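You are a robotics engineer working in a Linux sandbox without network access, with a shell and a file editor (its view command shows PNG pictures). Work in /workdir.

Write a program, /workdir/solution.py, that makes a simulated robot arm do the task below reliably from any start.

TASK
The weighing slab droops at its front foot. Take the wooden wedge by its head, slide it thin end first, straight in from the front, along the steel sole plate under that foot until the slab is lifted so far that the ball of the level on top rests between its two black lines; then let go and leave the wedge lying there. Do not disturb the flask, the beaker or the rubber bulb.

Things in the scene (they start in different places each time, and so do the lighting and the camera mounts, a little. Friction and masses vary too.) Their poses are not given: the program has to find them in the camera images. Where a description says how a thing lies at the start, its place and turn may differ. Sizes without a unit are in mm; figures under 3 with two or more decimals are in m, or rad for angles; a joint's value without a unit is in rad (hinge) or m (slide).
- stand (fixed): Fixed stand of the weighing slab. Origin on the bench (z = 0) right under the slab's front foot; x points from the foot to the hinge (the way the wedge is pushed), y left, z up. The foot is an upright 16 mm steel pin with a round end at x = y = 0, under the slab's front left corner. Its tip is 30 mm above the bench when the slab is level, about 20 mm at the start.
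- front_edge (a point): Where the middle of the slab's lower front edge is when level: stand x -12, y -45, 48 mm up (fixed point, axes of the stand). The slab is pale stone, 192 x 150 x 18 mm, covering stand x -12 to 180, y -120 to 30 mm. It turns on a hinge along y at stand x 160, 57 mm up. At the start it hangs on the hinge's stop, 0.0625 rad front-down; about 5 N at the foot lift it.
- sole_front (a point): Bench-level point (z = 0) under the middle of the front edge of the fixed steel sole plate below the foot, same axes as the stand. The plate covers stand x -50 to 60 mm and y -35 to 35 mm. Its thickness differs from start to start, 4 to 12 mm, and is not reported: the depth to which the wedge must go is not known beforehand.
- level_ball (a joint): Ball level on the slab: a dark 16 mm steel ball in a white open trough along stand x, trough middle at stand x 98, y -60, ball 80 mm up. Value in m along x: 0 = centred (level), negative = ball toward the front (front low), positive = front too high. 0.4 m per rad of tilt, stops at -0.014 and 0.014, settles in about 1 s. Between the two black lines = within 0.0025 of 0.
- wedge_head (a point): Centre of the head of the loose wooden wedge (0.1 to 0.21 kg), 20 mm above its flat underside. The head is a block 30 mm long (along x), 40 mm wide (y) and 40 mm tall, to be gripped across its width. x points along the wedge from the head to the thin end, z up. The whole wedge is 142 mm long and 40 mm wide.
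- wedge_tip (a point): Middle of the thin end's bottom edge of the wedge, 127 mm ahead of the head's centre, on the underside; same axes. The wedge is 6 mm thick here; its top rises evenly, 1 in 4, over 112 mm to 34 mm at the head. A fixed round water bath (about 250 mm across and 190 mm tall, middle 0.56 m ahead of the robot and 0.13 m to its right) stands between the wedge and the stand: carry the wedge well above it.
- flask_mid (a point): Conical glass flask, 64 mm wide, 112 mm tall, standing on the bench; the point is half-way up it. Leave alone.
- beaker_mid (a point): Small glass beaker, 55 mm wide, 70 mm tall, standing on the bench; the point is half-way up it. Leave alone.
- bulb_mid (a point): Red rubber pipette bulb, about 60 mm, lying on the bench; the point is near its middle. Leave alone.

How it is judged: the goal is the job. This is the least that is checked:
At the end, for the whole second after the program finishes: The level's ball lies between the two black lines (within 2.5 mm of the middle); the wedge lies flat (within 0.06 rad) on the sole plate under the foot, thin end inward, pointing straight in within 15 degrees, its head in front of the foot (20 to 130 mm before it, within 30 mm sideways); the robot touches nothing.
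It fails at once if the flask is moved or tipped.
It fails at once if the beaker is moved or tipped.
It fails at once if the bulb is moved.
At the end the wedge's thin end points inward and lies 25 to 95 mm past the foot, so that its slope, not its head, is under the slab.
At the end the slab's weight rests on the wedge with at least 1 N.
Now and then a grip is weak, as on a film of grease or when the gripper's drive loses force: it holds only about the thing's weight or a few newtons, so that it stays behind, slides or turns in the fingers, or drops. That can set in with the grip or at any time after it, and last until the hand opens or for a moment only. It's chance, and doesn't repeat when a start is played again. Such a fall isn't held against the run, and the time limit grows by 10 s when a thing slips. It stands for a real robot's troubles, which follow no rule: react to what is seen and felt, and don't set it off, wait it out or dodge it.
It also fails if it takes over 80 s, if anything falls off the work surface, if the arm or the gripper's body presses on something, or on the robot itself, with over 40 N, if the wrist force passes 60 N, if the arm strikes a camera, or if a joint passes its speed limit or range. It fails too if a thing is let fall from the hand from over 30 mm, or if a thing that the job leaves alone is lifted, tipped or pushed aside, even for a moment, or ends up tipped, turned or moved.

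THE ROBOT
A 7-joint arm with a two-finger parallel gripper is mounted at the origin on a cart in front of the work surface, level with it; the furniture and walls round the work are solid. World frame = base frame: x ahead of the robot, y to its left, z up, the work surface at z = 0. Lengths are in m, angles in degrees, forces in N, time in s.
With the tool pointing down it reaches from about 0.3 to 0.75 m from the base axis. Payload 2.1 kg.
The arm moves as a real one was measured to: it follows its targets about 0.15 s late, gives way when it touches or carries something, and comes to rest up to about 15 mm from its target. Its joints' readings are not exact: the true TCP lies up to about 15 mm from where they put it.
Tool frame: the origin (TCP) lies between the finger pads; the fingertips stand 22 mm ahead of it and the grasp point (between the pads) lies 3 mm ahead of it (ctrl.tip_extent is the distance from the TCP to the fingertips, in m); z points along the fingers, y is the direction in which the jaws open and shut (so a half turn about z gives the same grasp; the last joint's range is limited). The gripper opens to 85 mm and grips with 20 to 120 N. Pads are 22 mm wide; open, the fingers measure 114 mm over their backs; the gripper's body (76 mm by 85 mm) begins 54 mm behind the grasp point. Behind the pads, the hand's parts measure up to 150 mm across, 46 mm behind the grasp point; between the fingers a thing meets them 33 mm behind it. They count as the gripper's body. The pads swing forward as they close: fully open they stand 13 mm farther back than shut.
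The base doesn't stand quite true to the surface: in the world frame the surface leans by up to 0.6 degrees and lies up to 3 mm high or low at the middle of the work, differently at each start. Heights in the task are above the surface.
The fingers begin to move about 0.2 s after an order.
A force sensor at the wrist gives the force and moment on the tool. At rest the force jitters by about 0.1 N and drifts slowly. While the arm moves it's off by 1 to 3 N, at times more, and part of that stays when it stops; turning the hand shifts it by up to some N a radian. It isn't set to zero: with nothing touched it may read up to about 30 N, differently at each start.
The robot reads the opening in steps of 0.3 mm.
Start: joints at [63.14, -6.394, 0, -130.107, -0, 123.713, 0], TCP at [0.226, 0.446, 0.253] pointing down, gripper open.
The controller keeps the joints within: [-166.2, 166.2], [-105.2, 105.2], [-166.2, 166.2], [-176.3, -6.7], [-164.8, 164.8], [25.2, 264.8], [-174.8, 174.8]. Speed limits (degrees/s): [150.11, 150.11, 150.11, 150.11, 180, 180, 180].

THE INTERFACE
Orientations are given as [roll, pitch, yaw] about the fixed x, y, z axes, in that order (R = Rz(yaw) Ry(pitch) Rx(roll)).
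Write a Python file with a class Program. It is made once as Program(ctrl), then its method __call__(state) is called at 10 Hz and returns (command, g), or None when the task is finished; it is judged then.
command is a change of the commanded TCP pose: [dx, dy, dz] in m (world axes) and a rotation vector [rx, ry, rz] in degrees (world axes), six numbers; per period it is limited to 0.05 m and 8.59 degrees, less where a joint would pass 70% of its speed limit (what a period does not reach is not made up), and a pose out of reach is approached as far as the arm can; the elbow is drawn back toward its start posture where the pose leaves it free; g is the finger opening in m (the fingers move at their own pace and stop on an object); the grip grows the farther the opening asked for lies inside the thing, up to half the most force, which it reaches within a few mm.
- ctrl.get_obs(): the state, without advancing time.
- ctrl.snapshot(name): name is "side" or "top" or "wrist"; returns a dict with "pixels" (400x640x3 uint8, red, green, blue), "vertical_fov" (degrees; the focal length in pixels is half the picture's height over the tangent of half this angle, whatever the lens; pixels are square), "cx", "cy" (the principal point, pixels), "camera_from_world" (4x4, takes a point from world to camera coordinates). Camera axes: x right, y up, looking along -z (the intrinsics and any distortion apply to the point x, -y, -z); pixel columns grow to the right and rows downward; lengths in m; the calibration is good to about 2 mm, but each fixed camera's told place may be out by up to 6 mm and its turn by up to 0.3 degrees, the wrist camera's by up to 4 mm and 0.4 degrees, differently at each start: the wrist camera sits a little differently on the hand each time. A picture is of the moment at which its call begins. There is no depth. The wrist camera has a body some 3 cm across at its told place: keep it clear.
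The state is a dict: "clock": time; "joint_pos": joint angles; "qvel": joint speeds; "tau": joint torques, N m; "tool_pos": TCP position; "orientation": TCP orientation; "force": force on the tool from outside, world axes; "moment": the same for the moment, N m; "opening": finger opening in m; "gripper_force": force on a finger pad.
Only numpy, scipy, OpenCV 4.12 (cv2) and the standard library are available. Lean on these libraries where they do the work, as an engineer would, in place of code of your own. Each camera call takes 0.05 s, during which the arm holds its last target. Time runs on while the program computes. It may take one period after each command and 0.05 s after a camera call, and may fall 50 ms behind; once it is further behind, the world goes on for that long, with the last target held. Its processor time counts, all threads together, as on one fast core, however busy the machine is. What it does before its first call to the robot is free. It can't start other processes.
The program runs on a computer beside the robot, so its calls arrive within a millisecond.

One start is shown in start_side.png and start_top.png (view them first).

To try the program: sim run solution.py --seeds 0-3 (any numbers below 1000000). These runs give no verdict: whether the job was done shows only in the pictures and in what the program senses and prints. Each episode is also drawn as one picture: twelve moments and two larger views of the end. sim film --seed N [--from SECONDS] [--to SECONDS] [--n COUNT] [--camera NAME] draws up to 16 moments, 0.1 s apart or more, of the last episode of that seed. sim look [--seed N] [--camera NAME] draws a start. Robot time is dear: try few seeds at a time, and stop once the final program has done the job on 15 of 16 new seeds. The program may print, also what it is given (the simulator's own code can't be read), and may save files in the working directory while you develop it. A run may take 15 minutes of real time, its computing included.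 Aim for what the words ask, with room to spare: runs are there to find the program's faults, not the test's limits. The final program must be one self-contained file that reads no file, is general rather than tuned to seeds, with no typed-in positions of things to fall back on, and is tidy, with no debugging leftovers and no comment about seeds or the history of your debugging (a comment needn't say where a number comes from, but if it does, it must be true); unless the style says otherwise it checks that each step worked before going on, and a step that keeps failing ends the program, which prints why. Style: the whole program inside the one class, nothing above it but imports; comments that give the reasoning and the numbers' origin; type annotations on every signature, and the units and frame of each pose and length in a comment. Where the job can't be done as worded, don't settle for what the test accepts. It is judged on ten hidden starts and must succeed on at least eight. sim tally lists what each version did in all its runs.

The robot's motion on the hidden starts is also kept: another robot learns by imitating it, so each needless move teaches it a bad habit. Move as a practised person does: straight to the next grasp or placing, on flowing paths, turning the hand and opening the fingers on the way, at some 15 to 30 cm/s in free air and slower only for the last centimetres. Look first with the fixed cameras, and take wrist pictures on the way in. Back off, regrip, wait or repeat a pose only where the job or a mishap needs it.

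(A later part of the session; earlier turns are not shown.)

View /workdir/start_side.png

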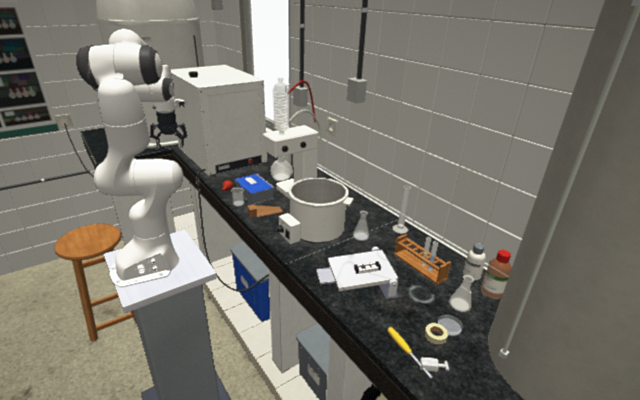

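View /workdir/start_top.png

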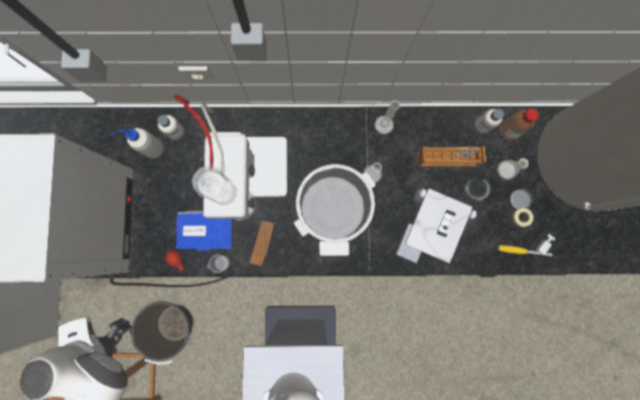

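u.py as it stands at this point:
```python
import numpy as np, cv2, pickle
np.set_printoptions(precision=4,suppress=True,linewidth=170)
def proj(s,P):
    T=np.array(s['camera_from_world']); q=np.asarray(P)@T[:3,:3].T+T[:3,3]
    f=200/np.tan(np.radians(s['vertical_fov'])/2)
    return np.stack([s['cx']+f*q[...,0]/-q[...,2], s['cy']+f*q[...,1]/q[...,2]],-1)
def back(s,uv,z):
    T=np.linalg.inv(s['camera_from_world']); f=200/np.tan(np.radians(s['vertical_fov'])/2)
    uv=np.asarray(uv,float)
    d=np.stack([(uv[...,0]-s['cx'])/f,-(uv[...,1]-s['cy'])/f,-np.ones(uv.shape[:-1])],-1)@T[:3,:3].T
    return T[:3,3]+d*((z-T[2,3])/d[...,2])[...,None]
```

```bash
cd /workdir; cat > solution.py <<'E'
from collections import deque
from collections.abc import Callable, Generator, Sequence

import cv2
import numpy as np
from numpy.typing import ArrayLike
from scipy.ndimage import map_coordinates
from scipy.optimize import least_squares
from scipy.spatial.transform import Rotation


class Program:
    """Level the weighing slab by sliding the wooden wedge under its front foot.

    The fixed cameras find wedge, stand and bath. The wrist camera guides the grasp and then watches for slips.
    The held wedge hides the plate from it, so the fixed cameras guide the landing. The force sensor keeps the
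    wedge flat on the plate, and the ball, seen by the side camera, says when to stop.

    Units: m, rad, N and s unless stated; image positions in pixels. Poses are 4x4 matrices. Frames:
      arm    the world as the joint readings give it (up to 15 mm out); commands and wrist pictures are in it
      scene  the world as the top camera gives it; the side camera is registered to it on the slab
      tool   at the TCP, z along the fingers, y across the jaws
      wedge  on the underside below the head's centre, x toward the thin end, z up
      stand  on the bench below the foot, x toward the hinge, z up
    "Depth" is how far the wedge's thin end lies past the foot.
    """

    # Sizes from the task, m. A convex part is (x-z profile, least y, greatest y).
    WEDGE = (([(-.015, 0), (.015, 0), (.015, .04), (-.015, .04)], -.02, .02),  # wedge frame
             ([(.015, 0), (.127, 0), (.127, .006), (.015, .034)], -.02, .02))
    SLAB = ([(-.012, .048), (.18, .048), (.18, .066), (-.012, .066)], -.12, .03)  # stand frame, slab level
    TIP = .127  # wedge x of the thin end
    PLATE_FRONT = -.05  # stand x
    HINGE = np.array([.16, 0, .057])  # stand frame
    BALL = np.array([.098, -.06, .08])  # stand frame, slab level
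    BALL_STOP = .014
    BALL_PER_TILT = .4  # m/rad
    BALL_PER_DEPTH = .4 / .16 / 4  # the foot is 0.16 m from the hinge and the slope is 1 in 4
    START_TILT = -.0625  # rad

    # The bath's shape, measured in pictures, m: rim, wall, and the control box on the side facing the robot
    # (middle and half sizes, from the bath's axis, scene axes).
    RIM_RADIUS, RIM_HEIGHT, WALL_RADIUS = .115, .18, .106
    BOX_MIDDLE, BOX_HALF = np.array([-.12, 0]), np.array([.026, .046])

    # The TCP in the wedge frame: fingers down, their tips 7 mm above the underside, camera behind the head.
    GRASP = np.array([[1., 0, 0, 0], [0, -1, 0, 0], [0, 0, -1, .029], [0, 0, 0, 1]])
    # Openings, m: 13 mm spare each side to reach, well inside the head to grip, 8 mm spare to let go by the bath.
    JAWS_WIDE, JAWS_SHUT, JAWS_FREE = .066, .028, .056
    CARRY_HEIGHT = .25  # scene z of the wedge's underside: 60 mm above the bath
    LANDING_DEPTH = -.029  # thin end about midway between the plate's edge and the slab's
    SPEED = .27  # m/s in free air
    ARM_LAG = .25  # s from issuing a command to the arm being there, measured
    BALL_LAG = .35  # s, about a third of the ball's settling time
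    BALL_GOOD = .0013  # m: half the room between the lines, the rest is left for measuring error
    ATTEMPTS = 6

    def __init__(self, ctrl: object) -> None:
        cv2.setNumThreads(1)
        self.ctrl = ctrl
        self.wedge_parts = [self._prism(*part) for part in self.WEDGE]
        self._sense(ctrl.get_obs())
        self.goal = self.hand.copy()  # where the TCP should be, arm frame
        self.sent = self.hand.copy()  # the sum of the commands so far, arm frame
        self.trim = np.zeros(6)  # added to the goal against sag and joint friction: m and rad, arm axes
        self.trimming = True  # off in contact, where the arm has to give way
        self.goals: deque = deque([(self.clock, self.goal)], maxlen=8)
        self.jaws = self.JAWS_WIDE
        self.in_hand = np.linalg.inv(self.GRASP)  # the wedge, tool frame
        self.gripped = self.in_hand.copy()  # the same as the wrist camera saw it when the jaws shut
        self.misread = np.eye(4)  # tool frame: hand @ misread is the TCP in the scene frame
        self.script = self._job()

    def __call__(self, state: dict) -> tuple[np.ndarray, float] | None:
        """Advance the script by one period and turn its goal into a command (m and degrees, world axes)."""
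        self._sense(state)
        try:
            next(self.script)
        except StopIteration:
            return None
        except RuntimeError as reason:
            print(f"Giving up: {reason}")
            return None
        if self.trimming:
            times = [time for time, _ in self.goals]
            errors = np.array([self._between(self.hand, goal) for _, goal in self.goals])
            error = np.array([np.interp(self.clock - self.ARM_LAG, times, axis) for axis in errors.T])
            # At speed the error is mostly lag, so little of it is taken up.
            gain = .25 / (1 + (np.linalg.norm(errors[-1, :3]) / .02) ** 2)
            limit = np.repeat([.015, .04], 3)
            self.trim = np.clip(self.trim + gain * error, -limit, limit)
        self.goals.append((self.clock, self.goal))
        step = self._between(self.sent, self._nudged(self.goal, self.trim))
        # Stay inside the controller's 0.05 m and 0.15 rad a period, as it drops what lies beyond.
        step /= max(1, np.linalg.norm(step[:3]) / .048, np.linalg.norm(step[3:]) / .145)
        self.sent = self._nudged(self.sent, step)
        return np.r_[step[:3], np.degrees(step[3:])], self.jaws

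    def _sense(self, state: dict) -> None:
        """Keep the time, the opening, the TCP pose (arm frame) and the wrench (N and N m, world axes)."""
        self.clock, self.opening = state["clock"], state["opening"]
        turn = Rotation.from_euler("xyz", state["orientation"], degrees=True).as_rotvec()
        self.hand = self._pose(state["tool_pos"], turn)
        self.wrench = np.r_[state["force"], state["moment"]]

    def _period(self) -> float:
        """Seconds since the last command: each picture stretches the period by 0.05 s."""
        return float(np.clip(self.clock - self.goals[-1][0], .1, .16))

    # ---------------------------------------------------------------- the job

    def _job(self) -> Generator[None, None, None]:
        """The whole task. Each yield is one control period."""
        self._survey()
        under_foot = False
        for _ in range(self.ATTEMPTS):
            held = yield from self._pick(under_foot)
            if held and not under_foot:
                held = yield from self._bring()
            if held:
                yield from self._slide()
                under_foot = self._depth() > .01
                ball = yield from self._let_go()
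                if abs(ball) < self.BALL_GOOD:
                    yield from self._withdraw()
                    ball = self._read_ball()
                    if abs(ball) < 1.5 * self.BALL_GOOD:
                        print(f"Done: the ball rests {ball * 1e3:+.1f} mm from the middle.")
                        return
                print(f"The ball rests {ball * 1e3:+.1f} mm from the middle: gripping again.")
            yield from self._find_again()
        raise RuntimeError(f"the slab is not level after {self.ATTEMPTS} grips")

    def _survey(self) -> None:
        """Find stand, bath and wedge (scene frame) with the fixed cameras and plan the way in."""
        self.side_fix = np.eye(4)  # takes scene points to where the side camera's calibration has them
        top, side = self._look("top"), self._look("side")
        self.stand = self._find_stand(top)
        seen, share = self._fit_slab(side, self.stand, [.01, .01, .01, .003, .003, .005], (8, 4, 2))
        if share < .5:
            raise RuntimeError("the side camera does not show the slab where the top camera does")
        self.side_fix = seen @ np.linalg.inv(self.stand)
        side = self._reframed(side, self.side_fix)
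        # The ball starts on its front stop, which ties the level's scale to the picture.
        expected = self._ball_pixel(side, -self.BALL_STOP, self.START_TILT)
        self.ball_values = np.linspace(-.016, .016, 161)
        self.ball_track = np.array([self._ball_pixel(side, s, s / self.BALL_PER_TILT) for s in self.ball_values])
        self.ball_track += self._dark_spot(side, expected[None]) - expected
        self.bath = self._find_bath(top)
        self.lane = self._plan_lane()
        self.lying = self._find_wedge(top, side)  # the wedge at rest; the wrist camera refines it in the arm frame
        if self.lying is None:
            raise RuntimeError("no wedge lying on its underside is in sight")

    def _pick(self, under_foot: bool) -> Generator[None, None, bool]:
        """Reach for the head, correcting by wrist pictures on the way, and grip it. True if it is held."""
        self.jaws, self.trimming = self.JAWS_FREE if under_foot else self.JAWS_WIDE, True
        planned = self.lying @ self.GRASP
        # From afar, come down the last 0.1 m upright: that clears the beaker and shows the wedge whole.
        across = np.linalg.norm(planned[:2, 3] - self.goal[:2, 3])
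        corners = [planned[:3, 3] + [0, 0, min(.15, .04 + across)]] if across > .03 else []
        seen = not corners
        for count, left in enumerate(self._travel(corners, planned)):
            if corners and .02 < left < .26 and count % 2 == 0:
                pose, share = self._fit_lying(self._look("wrist"), self.lying, 10 if seen else 36)
                if share > .6:
                    self.lying, self.end, seen = pose, pose @ self.GRASP, True
            if left < .06 and not seen:
                print("The wrist camera does not show the wedge where it was expected.")
                return False
            yield
        # The fingers start 0.2 s after the order, by when the arm has arrived.
        yield from self._move_jaws(self.JAWS_SHUT)
        self.gripped, share = self._fit_held(np.linalg.inv(self.hand) @ self.lying)
        if abs(self.opening - .04) > .005 or share < .5:
            print("The jaws missed the head.")
            return False
        # The jaws square the wedge to the hand in all but pitch, which stays as the wedge lay.
        pitch = self._droop(np.linalg.inv(self.hand) @ self.lying)
        self.in_hand = np.linalg.inv(self.GRASP) @ self._pose(turn=(0, pitch, 0))
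        self.in_hand[:3, 3] = self.gripped[:3, 3]
        return True

    def _bring(self) -> Generator[None, None, bool]:
        """Carry the wedge over the bath and rest its thin end on the plate. False if it has to be picked again."""
        for _ in range(self.ATTEMPTS):
            if (yield from self._carry()):
                yield from self._lay_flat(self._lane_pose(self.LANDING_DEPTH, .008) @ self._grip_offset())
                yield from self._touch_down()
                return True
            print("The wedge slipped in the fingers.")
            if not (yield from self._still_held()):
                return False
            if self.hand[1, 3] > self.bath[1] + self.RIM_RADIUS:
                # Not yet over the bath: put it back where it lay and take a fresh grip.
                flat = self.lying @ np.linalg.inv(self._undrooped())
                above = self._on_arc(flat, self._droop(self.in_hand), self._droop(self.in_hand))
                for _ in self._travel([], above):
                    yield
                yield from self._lay_flat(flat)
                return False
        raise RuntimeError("the wedge keeps slipping in the fingers")

    def _carry(self) -> Generator[None, None, bool]:
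        """Fly the wedge to 5 mm above the thickest plate, guided by the fixed cameras. False if it slips."""
        hover = self._lane_pose(self.LANDING_DEPTH, .017)
        droop = self._droop(self.in_hand)
        droop *= droop > .1

        def target() -> np.ndarray:
            return self._on_arc(hover @ self._grip_offset(), droop, droop)

        views: deque = deque(maxlen=2)
        cameras = deque(["top", "side"])
        for count, left in enumerate(self._travel(self._over_bath(target(), droop), target(), .03)):
            if self.opening < .034 or (count % 3 == 2 and self._slipped()):
                return False
            if count % 3 != 2 and .005 < left < .3:
                # Put in the tool frame, pictures taken at different moments make a stereo pair.
                view = self._look(cameras[0])
                cameras.rotate()
                views.append(self._reframed(view, self.hand))
                if len(views) == 2:
                    self._sight_hand(list(views))
            yield
        return True

    def _lay_flat(self, flat: np.ndarray) -> Generator[None, None, None]:
        """If the wedge hangs tip down, lower its head round the resting tip to the TCP pose flat (arm frame)."""
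        droop = self._droop(self.in_hand)
        if droop < .1:
            return
        self.trimming = False
        for angle in np.linspace(droop, 0, int(droop / .06) + 3):
            self.goal = self._on_arc(flat, droop, angle)
            yield
        if not (yield from self._still_held()):
            raise RuntimeError("the wedge fell out while being laid flat")

    def _touch_down(self) -> Generator[None, None, None]:
        """Sink until the plate, of unknown thickness, bears the thin end."""
        readings = [self.wrench]
        while (np.linalg.inv(self.stand) @ self._held_pose())[2, 3] > -.006:
            self.unloaded = np.median(readings, axis=0)
            # 1 N at the thin end is 0.12 N m, which stands out of the noise better than the force does.
            if self._load(0)[4] < -.12:
                return
            readings.append(self.wrench)
            self.goal = self._nudged(self.goal, [0, 0, -.018 * self._period(), 0, 0, 0])
            yield
        raise RuntimeError("the wedge did not meet the sole plate")

    def _slide(self) -> Generator[None, None, None]:
        """Push the wedge along the plate until the ball is about to rest in the middle, or the grip slips."""
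        self.trimming = False
        self.goal = self._nudged(self.goal, [0, 0, .003, 0, 0, 0])  # the sinking the arm has yet to do
        times, depths = [], []
        speed, count, deadline = 0., 0, self.clock + 20
        while self.clock < deadline:
            count += 1
            if count % 4 == 0 and self._slipped():
                print("The wedge slipped in the fingers.")
                return
            depth = self._depth()
            times.append(self.clock)
            depths.append(depth)
            # On the thickest plate the ball leaves its stop at 26 mm depth.
            ball = self._read_ball() if depth > .018 else -self.BALL_STOP
            # The ball shows the depth of a moment ago; the travel since then is still to show.
            left = -ball / self.BALL_PER_DEPTH - (depth - np.interp(self.clock - self.BALL_LAG, times, depths))
            if abs(left) < .0006 or (left * speed < 0 and abs(left) < .002):
                return
            # The load is taken about the middle of the part that lies on the plate.
            pivot = self.TIP - min(depth - self.PLATE_FRONT, .13) / 2
            load = self._load(pivot)
            if depth > .095 or abs(load[0]) > 30:
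                raise RuntimeError("the wedge goes no farther and the slab is not level")
            fastest = np.interp(depth, [.01, .04], [.06, .022])
            speed = min(np.sign(left) * np.clip(1.1 * abs(left), .004, fastest), speed + .025)
            off = self._between(self._held_pose(), self._lane_pose(depth + speed * self.ARM_LAG, 0))
            frame = self.goal @ self.misread @ self.in_hand @ self._pose((pivot, 0, 0))
            # Steer along the lane; give way in height, roll and pitch so that the wedge lies flat under 3 N.
            rate = np.array([speed,
                             1.5 * (off[:3] @ frame[:3, 1] + pivot * off[5]),
                             np.clip(.0012 * (load[2] - 3), -.004, .008),
                             np.clip(.1 * (load[3] - np.clip(load[3], -.04, .04)), -.02, .02),
                             np.clip(.06 * (load[4] - np.clip(load[4], -.1, .1)), -.025, .025),
                             1.5 * off[5]]) * self._period()
            self.goal = frame @ self._pose(rate[:3], rate[3:]) @ np.linalg.inv(frame) @ self.goal
            yield
        raise RuntimeError("the ball does not come to the middle")

    def _let_go(self) -> Generator[None, None, float]:
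        """Open the jaws and return where the ball then rests (m along stand x)."""
        # Take the push off the springy arm, or it would drive the wedge on and leap as the jaws open.
        push = self._load(0)[0] * self._held_pose()[:3, 0]
        self.goal = self._nudged(self.goal, np.r_[push / 1200, 0, 0, 0])
        self.lying = self.hand @ self.in_hand
        yield from self._move_jaws(self.JAWS_FREE)
        readings = [self._read_ball()]
        while len(readings) < 3 or (np.ptp(readings[-3:]) > .0004 and len(readings) < 12):
            yield
            readings.append(self._read_ball())
        return float(np.mean(readings[-2:]))

    def _withdraw(self) -> Generator[None, None, None]:
        """Lift the fingers clear of the 40 mm head, then lean away from the bath's rim."""
        away = self.goal[:2, 3] - self.bath
        end = self._nudged(self.goal, np.r_[.025 * away / np.linalg.norm(away), .08, 0, 0, 0])
        for _ in self._travel([self.goal[:3, 3] + [0, 0, .06]], end):
            yield
        yield

    def _still_held(self) -> Generator[None, None, bool]:
        """After a slip, let the arm stop and measure the wedge in the hand anew. False if it is gone."""
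        for _ in range(3):
            yield
        if self.opening < .034:
            return False
        view = self._reframed(self._look("wrist"), self.hand)
        guesses = [self._pose((0, 0, drop), (0, -droop, 0)) @ self._undrooped()
                   for droop in np.arange(-.15, 1.6, .15) for drop in (0, .008, .016)]
        guess = guesses[np.argmax(self._overlaps(view, guesses))]
        self.gripped, share = self._fit_held(guess)
        self.in_hand = self.gripped
        return share > .5 and np.linalg.norm((self.in_hand @ self.GRASP)[:3, 3]) < .03

    def _find_again(self) -> Generator[None, None, None]:
        """Open the hand and find the wedge: under the wrist camera if it is still there, else from afar."""
        yield from self._move_jaws(self.JAWS_FREE)
        pose, share = self._fit_lying(self._look("wrist"), self.lying, 36)
        if share > .6:
            self.lying = pose
            return
        for _ in range(3):
            pose = self._find_wedge(self._look("top"), self._look("side"))
            if pose is not None:
                self.lying = pose
                return
            # The arm may hide it: rise, and draw back to 0.33 m from the base, off the bench.
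            above = np.r_[self.goal[:2, 3], self.CARRY_HEIGHT]
            end = self.goal.copy()
            end[:3, 3] = np.r_[.33 * above[:2] / np.linalg.norm(above[:2]), above[2]]
            for _ in self._travel([above], end):
                yield
        raise RuntimeError("the wedge fell and does not lie on its underside on the bench")

    # ---------------------------------------------------------------- motion

    def _move_jaws(self, opening: float) -> Generator[None, None, None]:
        """Order an opening (m) and wait until the fingers have reached it or stopped on the wedge."""
        self.jaws, start, before = opening, self.clock, np.inf
        while abs(self.opening - opening) > .003 and (self.clock < start + .45 or abs(self.opening - before) > .0005):
            before = self.opening
            self.trimming &= before > .05
            yield

    def _travel(self, corners: list[np.ndarray], end: np.ndarray,
                last_speed: float = .02) -> Generator[float, None, None]:
        """Move the goal round rounded corners to the pose end (arm frame), yielding the way left (m).

        The caller may change self.end meanwhile; the change is blended in.
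        """
        start, self.end = self.goal, end
        knots = np.array([start[:3, 3], *corners, end[:3, 3]])
        path = [knots[:1]]
        u = np.linspace(0, 1, 12)[:, None]
        for before, corner, after in zip(knots, knots[1:], knots[2:]):
            legs = np.array([before - corner, after - corner])
            lengths = np.linalg.norm(legs, axis=1, keepdims=True) + 1e-9
            back, ahead = legs / lengths * np.minimum(.09, lengths / 2)
            path.append(corner + (1 - u) ** 2 * back + u ** 2 * ahead)
        path = np.vstack([*path, knots[-1:]])
        along = np.r_[0, np.cumsum(np.linalg.norm(np.diff(path, axis=0), axis=1) + 1e-9)]
        turn = self._between(start, end)[3:]
        done, speed, change = 0., 0., np.zeros(6)
        while done < along[-1]:
            # Gather speed at 0.6 m/s^2 and lose it at 0.3 m/s^2.
            period = self._period()
            braking = np.sqrt(last_speed ** 2 + 2 * .3 * max(along[-1] - done - speed * period / 2, 0))
            speed = min(self.SPEED, speed + .6 * period, braking)
            done = min(done + speed * period, along[-1])
            place = np.array([np.interp(done, along, axis) for axis in path.T])
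            # The hand turns in mid-path, so it leaves and arrives square.
            phase = np.clip((done / along[-1] - .05) / .75, 0, 1)
            change += (1 if done == along[-1] else .4) * (self._between(end, self.end) - change)
            step = np.r_[place - start[:3, 3], turn * phase ** 2 * (3 - 2 * phase)]
            self.goal = self._nudged(self._nudged(start, step), change)
            yield along[-1] - done

    def _over_bath(self, end: np.ndarray, droop: float) -> list[np.ndarray]:
        """Corners of the TCP's way to the pose end (arm frame), with the wedge hanging by droop (rad)."""
        self.trimming = True
        start = self.goal
        step = self._between(start, end)
        height = self.CARRY_HEIGHT + self.GRASP[2, 3] + self.TIP * np.sin(droop)
        final = end[:3, 3] + [0, 0, .04]
        if np.linalg.norm(step[:2]) < .08:
            return [final] if abs(step[2]) < .04 else []
        # Where on the straight line, drawn on past both ends, would the bath be too near? Its handles reach
        # 0.14 m from its axis; add half the wedge, or the hand to the rim, and 30 mm for the arm's errors.
        near = []
        for share in np.linspace(-.2, 1.12, 45):
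            pose = self._nudged(start, np.r_[share * step[:3], np.clip(share, 0, 1) * step[3:]])
            spine = self._apply(pose, np.outer(np.linspace(0, self.TIP, 5), [1, 0, 0]))
            gaps = np.linalg.norm(spine[:, :2] - self.bath, axis=1)
            if gaps.min() < .19 or gaps[0] < .215:
                near.append(np.r_[pose[:2, 3], height])
        near = near or [np.r_[start[:2, 3] + step[:2] / 2, height]]
        if start[2, 3] > self.RIM_HEIGHT:
            return [np.r_[start[:2, 3], height], near[-1], final]
        return [start[:3, 3] + [0, 0, .04], near[0], near[-1], final]

    def _plan_lane(self) -> np.ndarray:
        """Choose the way in: stand y at the foot (m), and the turn from stand x at landing and at the end (rad).

        It is dead straight unless the hand would come within 12 mm of the bath. Then the head keeps to the right
        as little as it must, ending at most 11 degrees askew with the foot at least 10 mm inside the wedge's edge.
        """
        lanes = np.stack(np.meshgrid(np.linspace(0, -.01, 6), np.radians(np.arange(21)), np.radians(np.arange(12))),
                         axis=-1).reshape(-1, 3)
        depths = np.linspace(self.LANDING_DEPTH, .08, 23)
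        yaw = lanes[:, 1:2] + (lanes[:, 2:] - lanes[:, 1:2]) * np.interp(depths, [self.LANDING_DEPTH, .04], [0, 1])

        def beside_head(left: float) -> np.ndarray:
            """The point at wedge y = left (m) for each lane and depth, from the bath's axis in scene axes."""
            x = (depths - self.TIP) * np.cos(yaw) - left * np.sin(yaw)
            y = (depths - self.TIP) * np.sin(yaw) + left * np.cos(yaw) + lanes[:, :1]
            return self._apply(self.stand, np.stack([x, y, 0 * x], axis=-1))[..., :2] - self.bath

        # The knuckle is a disc of 15 mm radius. With the jaws on the head it reaches 68 mm from the TCP at its
        # widest and 62 mm at the height of the box.
        wall = np.linalg.norm(beside_head(.053), axis=-1) - self.WALL_RADIUS
        out = np.abs(beside_head(.047) - self.BOX_MIDDLE) - self.BOX_HALF
        box = np.linalg.norm(np.maximum(out, 0), axis=-1) + np.minimum(out.max(axis=-1), 0)
        room = np.minimum(wall, box).min(axis=1) - .015
        cost = lanes @ [-12, 1, 1] + .5 * np.abs(lanes[:, 1] - lanes[:, 2]) + 100 * np.maximum(.012 - room, 0)
        self.room = room[np.argmin(cost)]
        return lanes[np.argmin(cost)]

    def _lane_pose(self, depth: float, height: float) -> np.ndarray:
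        """The wedge's pose (scene frame) in the lane at this depth and height above the bench (m)."""
        yaw = np.interp(depth, [self.LANDING_DEPTH, .04], self.lane[1:])
        return self.stand @ self._pose((0, self.lane[0], height), (0, 0, yaw)) @ self._pose((depth - self.TIP, 0, 0))

    # ---------------------------------------------------------------- the wedge in the hand

    def _held_pose(self) -> np.ndarray:
        """The held wedge, scene frame."""
        return self.hand @ self.misread @ self.in_hand

    def _depth(self) -> float:
        """Stand x of the held wedge's thin end, m."""
        return self._apply(np.linalg.inv(self.stand) @ self._held_pose(), [self.TIP, 0, 0])[0]

    @staticmethod
    def _droop(wedge: np.ndarray) -> float:
        """How far (rad) the thin end points down, for a wedge pose in the tool frame."""
        return float(np.arctan2(wedge[2, 0], wedge[0, 0]))

    def _undrooped(self) -> np.ndarray:
        """The held wedge (tool frame) once a droop of over 0.1 rad has been turned back between the pads."""
        droop = self._droop(self.in_hand)
        return self._pose(turn=(0, droop * (droop > .1), 0)) @ self.in_hand

    def _grip_offset(self) -> np.ndarray:
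        """Takes a pose of the flat wedge (scene frame), on its right, to the TCP pose for it (arm frame)."""
        return np.linalg.inv(self.misread @ self._undrooped())

    def _on_arc(self, flat: np.ndarray, droop: float, angle: float) -> np.ndarray:
        """The TCP pose flat (arm frame) shifted so that the thin end stays put with the wedge drooping by angle."""
        tip = self._apply(self._undrooped(), [self.TIP, 0, 0])
        return flat @ self._pose(tip - self._apply(self._pose(turn=(0, -angle, 0)), tip))

    def _load(self, pivot: float) -> np.ndarray:
        """Contact force and moment on the held wedge (N, N m, wedge axes) about wedge x = pivot, 10 mm up."""
        wedge = self.hand @ self.in_hand
        force, moment = (self.wrench - self.unloaded).reshape(2, 3)
        lever = self.hand[:3, 3] - self._apply(wedge, [pivot, 0, .01])
        return (np.array([force, moment + np.cross(lever, force)]) @ wedge[:3, :3]).ravel()

    def _slipped(self) -> bool:
        """Whether a wrist picture shows the wedge moved in the fingers by over 4 mm or 0.07 rad."""
        pose, share = self._fit_held(self.gripped)
        moved = self._between(self.gripped @ self.GRASP, pose @ self.GRASP)
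        return share < .5 or np.linalg.norm(moved[:3]) > .004 or abs(moved[4]) > .07

    def _sight_hand(self, views: list[dict]) -> None:
        """Update the joint readings' error from fixed-camera views (tool frame) of the held wedge."""

        def clear_of_fingers(points: np.ndarray) -> np.ndarray:
            return points[:, 0] > .03

        pose, share = self._fit(views, "wood", self.wedge_parts, self.misread @ self.in_hand,
                                [.01, .01, .01, .0002, .0002, .01], (9, 4, 2), clear_of_fingers)
        if share > .5:
            self.misread = pose @ np.linalg.inv(self.in_hand)

    # ---------------------------------------------------------------- finding things

    def _find_stand(self, top: dict) -> np.ndarray:
        """The stand's pose, scene frame: match a sketch of it from above, then fit the slab's outline."""

        def sketch(x: np.ndarray, y: np.ndarray) -> np.ndarray:
            x, y = x + .084, y - .045  # from the slab's middle to the stand frame
            slab = (abs(x - .084) < .096) & (abs(y + .045) < .075)
            plate = (abs(x - .005) < .055) & (abs(y) < .035)
            caps = (abs(abs(x - self.BALL[0]) - .034) < .006) & (abs(y - self.BALL[1]) < .015)  # the level's ends
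            return np.maximum(slab, .6 * plate) - caps

        # The wedge can only be pushed away from the robot.
        middle = self._match(top, .06, sketch, np.radians(np.arange(-84, 85, 6)))
        pose, share = self._fit_slab(top, middle @ self._pose((-.084, .045, 0)),
                                     [.02, .02, 1e-5, 1e-5, 1e-5, .1], (5, 3, 2))
        if share < .6:
            raise RuntimeError("the slab is not in sight")
        return pose

    def _fit_slab(self, view: dict, stand: np.ndarray, spread: ArrayLike,
                  reaches: Sequence[int]) -> tuple[np.ndarray, float]:
        """Refine the stand's pose (the view's frame) on the drooping slab's outline; see _fit."""

        def clear_of_plate(points: np.ndarray) -> np.ndarray:
            return (points[:, 0] > .08) | (points[:, 1] < -.07)

        slab = self._apply(self._tilted(self.START_TILT), self._prism(*self.SLAB))
        return self._fit([view], "grey", [slab], stand, spread, reaches, clear_of_plate)

    def _find_bath(self, top: dict) -> np.ndarray:
        """Scene x and y of the bath's axis (m), from its bright rim."""

        def sketch(x: np.ndarray, y: np.ndarray) -> np.ndarray:
            return np.exp(-((np.hypot(x, y) - self.RIM_RADIUS + .005) / .006) ** 2)

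        return self._match(top, self.RIM_HEIGHT, sketch, [0.])[:2, 3]

    def _match(self, top: dict, height: float, sketch: Callable, yaws: ArrayLike) -> np.ndarray:
        """The pose on the bench (scene frame) at which a sketch, brightness over x and y (m), best matches."""
        cell = .004  # m, a little over one pixel of the top camera
        x, y = np.mgrid[.28:.92:cell, -.8:.4:cell]  # the bench within reach
        uv = self._project(top, np.stack([x, y, np.full_like(x, height)], axis=-1)).astype(np.float32)
        plan = cv2.remap(top["grey"], uv, None, cv2.INTER_LINEAR)
        dx, dy = np.mgrid[-35:36, -35:36] * cell
        found = []
        for yaw in yaws:
            template = sketch(dx * np.cos(yaw) + dy * np.sin(yaw), dy * np.cos(yaw) - dx * np.sin(yaw))
            scores = cv2.matchTemplate(plan, template.astype(np.float32), cv2.TM_CCOEFF_NORMED)
            _, score, _, (column, row) = cv2.minMaxLoc(scores)
            found.append((score, x[row + 35, 0], y[0, column + 35], yaw))
        _, best_x, best_y, yaw = max(found)
        return self._pose((best_x, best_y, 0), (0, 0, yaw))

    def _find_wedge(self, top: dict, side: dict) -> np.ndarray | None:
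        """The pose (scene frame) of the wedge if it lies on its underside on the bench."""
        contours, _ = cv2.findContours(self._wood_mask(top), cv2.RETR_EXTERNAL, cv2.CHAIN_APPROX_NONE)
        square = np.array([[0, 0, .02], [1, 0, .02], [1, 1, .02], [0, 1, .02]], np.float32)
        to_bench = cv2.getPerspectiveTransform(self._project(top, square).astype(np.float32), square[:, :2].copy())
        guesses = []
        for contour in contours:
            middle, sides, angle = cv2.minAreaRect(cv2.perspectiveTransform(contour.astype(np.float32), to_bench))
            if .1 < max(sides) < .165 and .025 < min(sides) < .055:
                yaw = np.radians(angle + 90 * (sides[1] > sides[0]))
                # From above both ends look alike; the side view tells them apart.
                for end in (0, np.pi):
                    guess = self._pose((*middle, 0), (0, 0, yaw + end)) @ self._pose((-.056, 0, 0))
                    guesses.append(self._fit([top, side], "wood", self.wedge_parts, guess,
                                             [.01, .01, .01, .002, .002, .1], (6, 3, 2)))
        if not guesses:
            return None
        pose, share = guesses[np.argmax([share for _, share in guesses])]
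        return pose if share > .55 else None

    def _fit_lying(self, wrist: dict, guess: np.ndarray, reach: int) -> tuple[np.ndarray, float]:
        """Refine the resting wedge's pose (arm frame) in a wrist view, searching reach pixels; see _fit."""
        return self._fit([wrist], "wood", self.wedge_parts, guess, [.02, .02, .01, .001, .001, .1], (reach, 8, 3))

    def _fit_held(self, guess: np.ndarray) -> tuple[np.ndarray, float]:
        """Refine the held wedge's pose (tool frame) in a new wrist picture; see _fit."""
        view = self._reframed(self._look("wrist"), self.hand)
        return self._fit([view], "wood", self.wedge_parts, guess, [.01, .01, .01, .003, .05, .03], (18, 4))

    def _ball_pixel(self, view: dict, value: float, tilt: float) -> np.ndarray:
        """Where a view (scene frame) shows the ball at this value (m) with the slab at this tilt (rad)."""
        return self._project(view, self._apply(self.stand @ self._tilted(tilt), self.BALL + [value, 0, 0]))

    def _read_ball(self) -> float:
        """The ball's place in the trough (m along stand x) from the side camera, which the hand never blocks."""
        spot = self._dark_spot(self._look("side"), self.ball_track)
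        return self.ball_values[np.argmin(np.linalg.norm(self.ball_track - spot, axis=1))]

    @staticmethod
    def _dark_spot(view: dict, candidates: np.ndarray) -> np.ndarray:
        """The centre (pixels) of the ball, which covers one of the candidate pixels and is 5 pixels across."""
        smooth = cv2.GaussianBlur(view["grey"], (0, 0), 1)
        spot = candidates[np.argmin(map_coordinates(smooth, candidates.T[::-1], order=1))]
        grid = np.mgrid[-3.5:3.6:.25, -3.5:3.6:.25].reshape(2, -1).T
        disc = grid[np.linalg.norm(grid, axis=1) < 3.5]
        for _ in range(4):
            grey = map_coordinates(view["grey"], (spot + disc).T[::-1], order=1)
            dark, light = np.percentile(grey, [5, 95])
            if light - dark < 30:
                raise RuntimeError("the level's ball is not in sight")
            # The thin black lines blur to less than half the ball's darkness, so they get no weight.
            spot = spot + np.average(disc, axis=0, weights=np.clip((light - grey) / (light - dark) - .5, 0, .3))
        return spot

    # ---------------------------------------------------------------- pictures

    def _look(self, name: str) -> dict:
        """Take a picture. The view is in the arm frame for the wrist camera, else in the scene frame."""
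        self._sense(self.ctrl.get_obs())
        shot = self.ctrl.snapshot(name)
        pixels = shot["pixels"].astype(np.float32)
        view = {"pixels": shot["pixels"],
                "grey": cv2.cvtColor(pixels, cv2.COLOR_RGB2GRAY),
                "wood": cv2.transform(pixels, np.array([[1, -.5, -.5]])),  # high on wood, near 0 on all greys
                "focal": pixels.shape[0] / 2 / np.tan(np.radians(shot["vertical_fov"]) / 2),
                "centre": np.array([shot["cx"], shot["cy"]]),
                "camera": np.array(shot["camera_from_world"])}
        return self._reframed(view, self.side_fix) if name == "side" else view

    @staticmethod
    def _reframed(view: dict, frame: np.ndarray) -> dict:
        """The same view for points given in another frame, whose pose in the view's own frame is frame."""
        return {**view, "camera": view["camera"] @ frame}

    def _project(self, view: dict, points: np.ndarray) -> np.ndarray:
        """Pixel column and row of points (m, the view's frame)."""
        seen = self._apply(view["camera"], points)
        return view["centre"] + view["focal"] * seen[..., :2] * [1, -1] / np.maximum(-seen[..., 2:], .01)

    @staticmethod
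    def _wood_mask(view: dict) -> np.ndarray:
        """Orange-brown pixels: the hue leaves out red and yellow things, the saturation the beige floor."""
        return cv2.inRange(cv2.cvtColor(view["pixels"], cv2.COLOR_RGB2HSV), (6, 95, 50), (20, 255, 255))

    def _overlaps(self, view: dict, poses: list[np.ndarray]) -> list[float]:
        """Intersection over union of the wood in a view with the wedge at each pose (the view's frame)."""
        wood = self._wood_mask(view)[::4, ::4]
        scores = []
        for pose in poses:
            drawn = np.zeros(wood.shape, np.uint8)
            for part in self.wedge_parts:
                corners = np.int32(np.round(self._project(view, self._apply(pose, part)) / 4))
                cv2.fillConvexPoly(drawn, cv2.convexHull(corners), 255)
            scores.append(np.count_nonzero(drawn & wood) / max(np.count_nonzero(drawn | wood), 1))
        return scores

    def _outline(self, view: dict, parts: list[np.ndarray], pose: np.ndarray) -> tuple[np.ndarray, np.ndarray]:
        """Points (m, the body's frame) on the silhouette of a body at pose, and their outward image normals."""
        corners = [self._project(view, self._apply(pose, part)).astype(np.float32) for part in parts]
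        hulls = [cv2.convexHull(pixels, returnPoints=False).ravel() for pixels in corners]
        points, normals = [], []
        for part, pixels, hull in zip(parts, corners, hulls):
            for a, b in zip(hull, np.roll(hull, -1)):
                run = pixels[b] - pixels[a]
                length = np.linalg.norm(run)
                # Corners are rounded, by the maker and by the lens: keep off them.
                shares = np.linspace(.12, .88, int(min(length / 2, 16)))[:, None]
                points.append(part[a] + shares * (part[b] - part[a]))
                normals.append(np.tile([run[1], -run[0]] / length, (len(shares), 1)))
        points, normals = np.vstack(points), np.vstack(normals)
        outside = self._project(view, self._apply(pose, points)) + normals
        keep = np.all((outside > 4) & (outside < np.array(view["grey"].shape[::-1]) - 5), axis=1)
        for pixels, hull in zip(corners, hulls):
            keep &= np.array([cv2.pointPolygonTest(pixels[hull], tuple(p), False) < 0 for p in outside], bool)
        return points[keep], normals[keep]

    @staticmethod
    def _edges(image: np.ndarray, pixels: np.ndarray, normals: np.ndarray,
               reach: int) -> tuple[np.ndarray, np.ndarray]:
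        """Where the image falls most steeply within reach pixels along each normal, and whether it is an edge."""
        steps = np.arange(-reach - 1, reach + 1.1, .25)
        line = pixels[:, None] + steps[:, None] * normals[:, None]
        values = map_coordinates(image, [line[..., 1], line[..., 0]], order=1, mode="nearest")
        fall = values[:, :-8] - values[:, 8:]  # over 2 pixels
        peak, place = fall.max(axis=1), fall.argmax(axis=1)
        near = abs(np.arange(fall.shape[1]) - place[:, None]) < 8
        weights = near * np.maximum(fall - .7 * peak[:, None], 0) + 1e-9
        found = pixels + normals * (weights @ steps[4:-4] / weights.sum(axis=1))[:, None]
        return found, (peak > 10) & (place > 0) & (place < fall.shape[1] - 1)  # pixel noise is about 2 levels

    def _fit(self, views: list[dict], channel: str, parts: list[np.ndarray], guess: np.ndarray, spread: ArrayLike,
             reaches: Sequence[int], usable: Callable | None = None) -> tuple[np.ndarray, float]:
        """Fit a body's silhouette to the edges in views; return its pose and the share of the outline that fits.

        The poses are in the views' frame. spread is how far the guess may be out (m and rad, the views' axes),
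        reaches the search distance (pixels) in each round; usable picks the outline points (body frame) to trust.
        """
        change, matches, total = np.zeros(6), [], 0

        def misfit(scaled: np.ndarray) -> np.ndarray:
            moved = self._nudged(guess, scaled * spread)
            gaps = [((self._project(view, self._apply(moved, points)) - found) * normals).sum(axis=1)
                    for view, points, normals, found in matches]
            return np.concatenate([*gaps, scaled])

        def forgiving(squares: np.ndarray) -> np.ndarray:
            """Cauchy loss for the edges, some of which are false, and plain squares for the guess."""
            loss = np.array([np.log1p(squares), 1 / (1 + squares), np.zeros_like(squares)])
            loss[0, -6:], loss[1, -6:] = squares[-6:], 1
            return loss

        for reach in reaches:
            pose, matches, total = self._nudged(guess, change * spread), [], 0
            for view in views:
                points, normals = self._outline(view, parts, pose)
                if usable:
                    points, normals = points[usable(points)], normals[usable(points)]
                pixels = self._project(view, self._apply(pose, points))
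                found, good = self._edges(view[channel], pixels, normals, reach)
                matches.append((view, points[good], normals[good], found[good]))
                total += len(points)
            change = least_squares(misfit, change, loss=forgiving, f_scale=reach / 4, max_nfev=8, ftol=1e-3).x
        fitting = np.count_nonzero(abs(misfit(change)[:-6]) < reaches[-1] / 2)
        return self._nudged(guess, change * spread), fitting / max(total, 20)

    # ---------------------------------------------------------------- geometry

    @staticmethod
    def _pose(place: ArrayLike = (0, 0, 0), turn: ArrayLike = (0, 0, 0)) -> np.ndarray:
        """The pose with this position (m) and rotation vector (rad)."""
        pose = np.eye(4)
        pose[:3, :3], pose[:3, 3] = cv2.Rodrigues(np.array(turn, float))[0], place
        return pose

    def _nudged(self, pose: np.ndarray, step: ArrayLike) -> np.ndarray:
        """A pose shifted (m) and turned about its own origin (rad) by a 6-vector in its parent's axes."""
        moved = self._pose(turn=step[3:]) @ pose
        moved[:3, 3] = pose[:3, 3] + step[:3]
        return moved

    @staticmethod
    def _between(start: np.ndarray, end: np.ndarray) -> np.ndarray:
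        """The 6-vector (m and rad, the poses' parent axes) that nudges start to end."""
        return np.r_[end[:3, 3] - start[:3, 3], Rotation.from_matrix(end[:3, :3] @ start[:3, :3].T).as_rotvec()]

    @staticmethod
    def _apply(pose: np.ndarray, points: ArrayLike) -> np.ndarray:
        """Points (m) taken from a pose's own frame to its parent's."""
        return np.asarray(points) @ pose[:3, :3].T + pose[:3, 3]

    @staticmethod
    def _prism(profile: list[tuple[float, float]], right: float, left: float) -> np.ndarray:
        """The corners (m) of an x-z profile drawn out from y = right to y = left."""
        return np.array([(x, y, z) for x, z in profile for y in (right, left)])

    def _tilted(self, tilt: float) -> np.ndarray:
        """The slab's motion (stand frame) from level to this tilt (rad, positive with the front up)."""
        return self._pose(self.HINGE, (0, tilt, 0)) @ self._pose(-self.HINGE)
E
cat > off.py <<'E'
from u import *
import sys,time,glob
from solution import Program
class C:
    def __init__(s,d): s.d=d
    def get_obs(s): return s.d['st']
    def snapshot(s,n): return s.d[n]
class P(Program):
    def _fit(s,views,ch,parts,guess,*a):
        t=time.process_time(); r=super()._fit(views,ch,parts,guess,*a)
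        if V: print('  fit',ch,len(views),r[0][:3,3],np.degrees(s._between(np.eye(4),r[0])[3:]).round(1),'%.2f'%r[1],'%.0fms'%(1e3*(time.process_time()-t)))
        s.sh.append(round(float(r[1]),2)); return r
V=1
for f in sorted(glob.glob('d/start*')):
    d=pickle.load(open(f,'rb')); p=P(C(d)); p.sh=[]; t=time.process_time(); p._survey(); print(time.process_time()-t,p.bath,p.lane,p.room,p._read_ball())
    if '9209' in f:
        for q in pickle.load(open('d/fly.pkl','rb'))[1][:3]:
            p.ctrl.d=q; p._fit_lying(p._look('wrist'),p.lying,36)
# other layouts: recover the calibration from features shared with a calibrated start
V=0; sift=cv2.SIFT_create(contrastThreshold=.01)
for s in range(36):
    e={'st':d['st']}
    for c in ('top','side'):
        im=cv2.imread(f'L/{c}_{s}.png')[...,::-1].copy(); m=np.zeros((400,640),'u1')
        cv2.fillConvexPoly(m,np.int32(proj(d[c],np.array([[.36,.4,0],[.85,.4,0],[.85,-.85,0],[.36,-.85,0]]))),1)
        k0,d0=sift.detectAndCompute(d[c]['pixels'],m);k,x=sift.detectAndCompute(im,None); M=cv2.BFMatcher(crossCheck=True).match(d0,x)
        H,_=cv2.estimateAffine2D(np.float32([k0[a.queryIdx].pt for a in M]),np.float32([k[a.trainIdx].pt for a in M]),ransacReprojThreshold=1.5)
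        e[c]={**d[c],'pixels':cv2.warpAffine(im,H,(640,400),flags=cv2.WARP_INVERSE_MAP|cv2.INTER_CUBIC)}
    p=P(C(e)); p.sh=[]
    try:
        p._survey(); y=lambda T:round(float(np.degrees(np.arctan2(T[1,0],T[0,0]))))
        print(s,p.sh,p.stand[:2,3],y(p.stand),p.lying[:3,3],y(p.lying),p.bath,p.lane*[1e3,57.3,57.3],'%.1f'%(p.room*1e3))
    except RuntimeError as x: print(s,p.sh,x)
E
OMP_NUM_THREADS=1 python off.py
```

```text
  fit grey 1 [ 0.4941 -0.2779  0.    ] [ -0.   -0.  -44.5] 1.00 31ms
  fit grey 1 [ 0.4926 -0.2728  0.0008] [  0.   -0.  -44.5] 0.98 19ms
  fit wood 2 [0.553  0.0388 0.0029] [  0.    0.  154.5] 0.76 25ms
  fit wood 2 [0.4526 0.0848 0.0042] [ -0.   -0.  -23.8] 0.92 23ms
1.0933775370000003 [ 0.596 -0.128] [-0.01   0.192  0.192] 0.010066703724904931 -0.0146
  fit grey 1 [ 0.5425 -0.2938  0.    ] [ -0.   -0.  -23.2] 1.00 13ms
  fit grey 1 [ 0.5527 -0.3009 -0.0062] [ -0.    0.  -23.2] 0.95 14ms
  fit wood 2 [0.5164 0.0849 0.0003] [  0.    0.  169.3] 0.77 34ms
  fit wood 2 [0.4076 0.1043 0.0007] [-0.  -0.  -9.4] 1.00 25ms
0.7020551180000005 [ 0.588 -0.124] [-0.01  0.    0.  ] 0.011774475205974466 -0.015
  fit wood 1 [0.4213 0.086  0.0045] [-0.  -0.  -8.4] 1.00 27ms
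  fit wood 1 [0.4199 0.0889 0.0008] [-0.  -0.  -7.5] 0.90 34ms
  fit wood 1 [0.4207 0.0836 0.0049] [-0.  -0.  -8.3] 1.00 21ms
  fit grey 1 [ 0.5569 -0.3608  0.    ] [ -0.   -0.  -44.5] 1.00 19ms
  fit grey 1 [ 0.5579 -0.3498  0.0037] [ -0.    0.  -44.5] 0.80 25ms
  fit wood 2 [ 0.4478  0.0787 -0.0095] [-0.  -0.  17.8] 0.99 31ms
  fit wood 2 [ 0.5542  0.1111 -0.0093] [   0.    -0.  -163.7] 0.82 25ms
0.23726954100000075 [ 0.596 -0.132] [0. 0. 0.] 0.016556426543375635 -0.0148
0 [1.0, 0.8, 0.99, 0.8] [ 0.5569 -0.3608] -45 [ 0.4478  0.0787 -0.0096] 18 [ 0.596 -0.132] [0. 0. 0.] 16.6
1 [1.0, 0.95, 0.76, 1.0] [ 0.5495 -0.3025] -23 [0.4157 0.0968 0.0046] -9 [ 0.596 -0.132] [-10.   0.   0.] 12.7
2 [1.0, 0.98, 0.76, 0.92] [ 0.493  -0.2785] -45 [0.4525 0.0837 0.0037] -24 [ 0.596 -0.128] [-10.      11.0008  11.0008] 10.7
3 [1.0, 0.75, 1.0, 0.79] [ 0.4734 -0.2902] -23 [ 0.4402  0.044  -0.0064] 9 [ 0.596 -0.128] [0. 0. 0.] 35.8
4 [1.0, 0.82, 0.68, 0.94] [ 0.4782 -0.3003] -36 [ 0.4438  0.1313 -0.0054] -22 [ 0.596 -0.132] [0. 0. 0.] 19.8
5 [1.0, 0.84, 0.75, 0.87] [ 0.5197 -0.2929] -39 [ 0.45    0.0851 -0.0112] -4 [ 0.596 -0.128] [-10.       7.0005   7.0005] 12.9
6 [0.96, 0.82, 0.71, 0.88] [ 0.4729 -0.4161] -37 [ 0.4216  0.0488 -0.0031] -26 [ 0.596 -0.128] [0. 0. 0.] 118.1
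7 [0.96, 0.82, 0.63, 0.9] [ 0.4933 -0.4065] -36 [ 0.4189  0.0596 -0.0089] -5 [ 0.596 -0.136] [0. 0. 0.] 94.3
8 [0.96, 0.72, 0.21, 0.21, 0.63, 0.82] [ 0.5193 -0.3035] -27 [ 0.433  0.059 -0.008] -17 [ 0.596 -0.132] [0. 0. 0.] 17.9
9 [0.98, 0.73, 0.93, 0.78] [ 0.5047 -0.3574] -30 [ 0.4468  0.0342 -0.0074] 17 [ 0.596 -0.128] [0. 0. 0.] 69.0
10 [0.96, 1.0, 0.97, 0.74] [ 0.4813 -0.3964] -42 [0.4181 0.0343 0.0046] 8 [ 0.596 -0.132] [0. 0. 0.] 81.3
11 [1.0, 0.93, 0.99, 0.78] [ 0.4842 -0.2902] -44 [0.4363 0.049  0.0013] 7 [ 0.596 -0.128] [-10.       1.0001   3.0002] 12.3
12 [1.0, 0.73, 0.71, 0.89] [ 0.5241 -0.36  ] -29 [ 0.4286  0.1117 -0.0071] -25 [ 0.596 -0.128] [0. 0. 0.] 63.8
13 [1.0, 0.98, 0.73, 0.9] [ 0.5464 -0.307 ] -39 [0.4526 0.0631 0.004 ] -22 [ 0.596 -0.128] [-10.       8.0006   6.0004] 12.2
14 [0.98, 0.86, 0.93, 0.72] [ 0.5562 -0.2936] -24 [0.4416 0.0253 0.004 ] 11 [ 0.596 -0.128] [-10.       0.       8.0006] 12.6
15 [1.0, 0.93, 0.99, 0.74] [ 0.5035 -0.2746] -44 [0.4456 0.0863 0.0041] 2 [ 0.596 -0.128] [-10.      11.0008  11.0008] 3.3
16 [1.0, 0.83, 0.62, 0.87] [ 0.5083 -0.3647] -37 [ 0.4449  0.0554 -0.0059] -18 [ 0.596 -0.128] [0. 0. 0.] 54.7
17 [0.96, 1.0, 0.71, 0.96] [ 0.5037 -0.3782] -37 [0.4183 0.0633 0.0044] -22 [ 0.596 -0.132] [0. 0. 0.] 65.9
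18 [1.0, 0.73, 0.97, 0.77] [ 0.5451 -0.3203] -23 [ 0.4384  0.0574 -0.004 ] 11 [ 0.596 -0.128] [0. 0. 0.] 23.8
19 [1.0, 0.98, 0.78, 1.0] [ 0.5088 -0.3534] -44 [0.4452 0.1102 0.0045] -6 [ 0.596 -0.128] [0. 0. 0.] 28.7
20 [1.0, 0.95, 0.78, 0.98] [ 0.5503 -0.3255] -34 [0.4311 0.0873 0.0055] -10 [ 0.596 -0.132] [-6.  0.  0.] 12.3
21 [1.0, 0.93, 0.68, 0.89] [ 0.5424 -0.3026] -45 [0.4372 0.0307 0.0002] -6 [ 0.596 -0.128] [-10.      15.0011  11.0008] 11.0
22 [0.98, 0.73, 0.7, 0.88] [ 0.5207 -0.3874] -31 [ 0.4357  0.0791 -0.011 ] -2 [ 0.592 -0.128] [0. 0. 0.] 85.1
23 [1.0, 0.89, 1.0, 0.77] [ 0.5932 -0.3078] -23 [0.4338 0.0538 0.0038] 5 [ 0.596 -0.132] [-10.       0.      11.0008] 9.0
24 [1.0, 0.77, 0.99, 0.79] [ 0.4928 -0.2944] -34 [ 0.4495  0.062  -0.006 ] 22 [ 0.596 -0.128] [0. 0. 0.] 14.7
25 [1.0, 0.93, 1.0, 0.81] [ 0.5212 -0.3066] -40 [0.4238 0.0477 0.0062] 22 [ 0.596 -0.132] [-10.       6.0004   4.0003] 12.2
26 [1.0, 0.98, 0.7, 0.92] [ 0.5017 -0.2962] -35 [0.4393 0.0417 0.0029] -3 [ 0.596 -0.124] [0. 0. 0.] 12.3
27 [1.0, 0.88, 0.74, 0.99] [ 0.5177 -0.3032] -28 [0.4251 0.0936 0.004 ] -16 [ 0.596 -0.132] [0. 0. 0.] 16.8
28 [0.98, 0.7, 0.82, 0.69] [ 0.4791 -0.3297] -25 [ 0.4467  0.0642 -0.0096] 7 [ 0.596 -0.128] [0. 0. 0.] 67.5
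29 [1.0, 0.98, 1.0, 0.81] [ 0.4554 -0.3796] -39 [0.4274 0.069  0.0056] 24 [ 0.596 -0.128] [0. 0. 0.] 93.7
30 [1.0, 1.0, 0.75, 0.92] [ 0.5286 -0.394 ] -41 [0.4196 0.0513 0.004 ] -17 [ 0.6   -0.132] [0. 0. 0.] 64.3
31 [1.0, 0.72, 0.19, 0.19, 0.83, 0.71] [ 0.5825 -0.3367] -34 [ 0.4249  0.0674 -0.0129] 9 [ 0.6   -0.132] [-6.  0.  0.] 11.9
32 [0.93, 0.94, 0.7, 0.92] [ 0.4766 -0.3972] -39 [0.4428 0.0537 0.0051] -20 [ 0.596 -0.132] [0. 0. 0.] 92.5
33 [0.98, 1.0, 0.75, 0.91] [ 0.4616 -0.3718] -39 [0.4387 0.0591 0.0059] -20 [ 0.596 -0.128] [0. 0. 0.] 83.3
34 [0.98, 0.73, 1.0, 0.8] [ 0.4637 -0.3916] -31 [ 0.4504  0.0888 -0.0016] 13 [ 0.596 -0.128] [0. 0. 0.] 118.5
35 [0.96, 0.89, 1.0, 0.8] [ 0.5016 -0.3053] -24 [0.45   0.0693 0.0054] 24 [ 0.596 -0.132] [0. 0. 0.] 33.6
```

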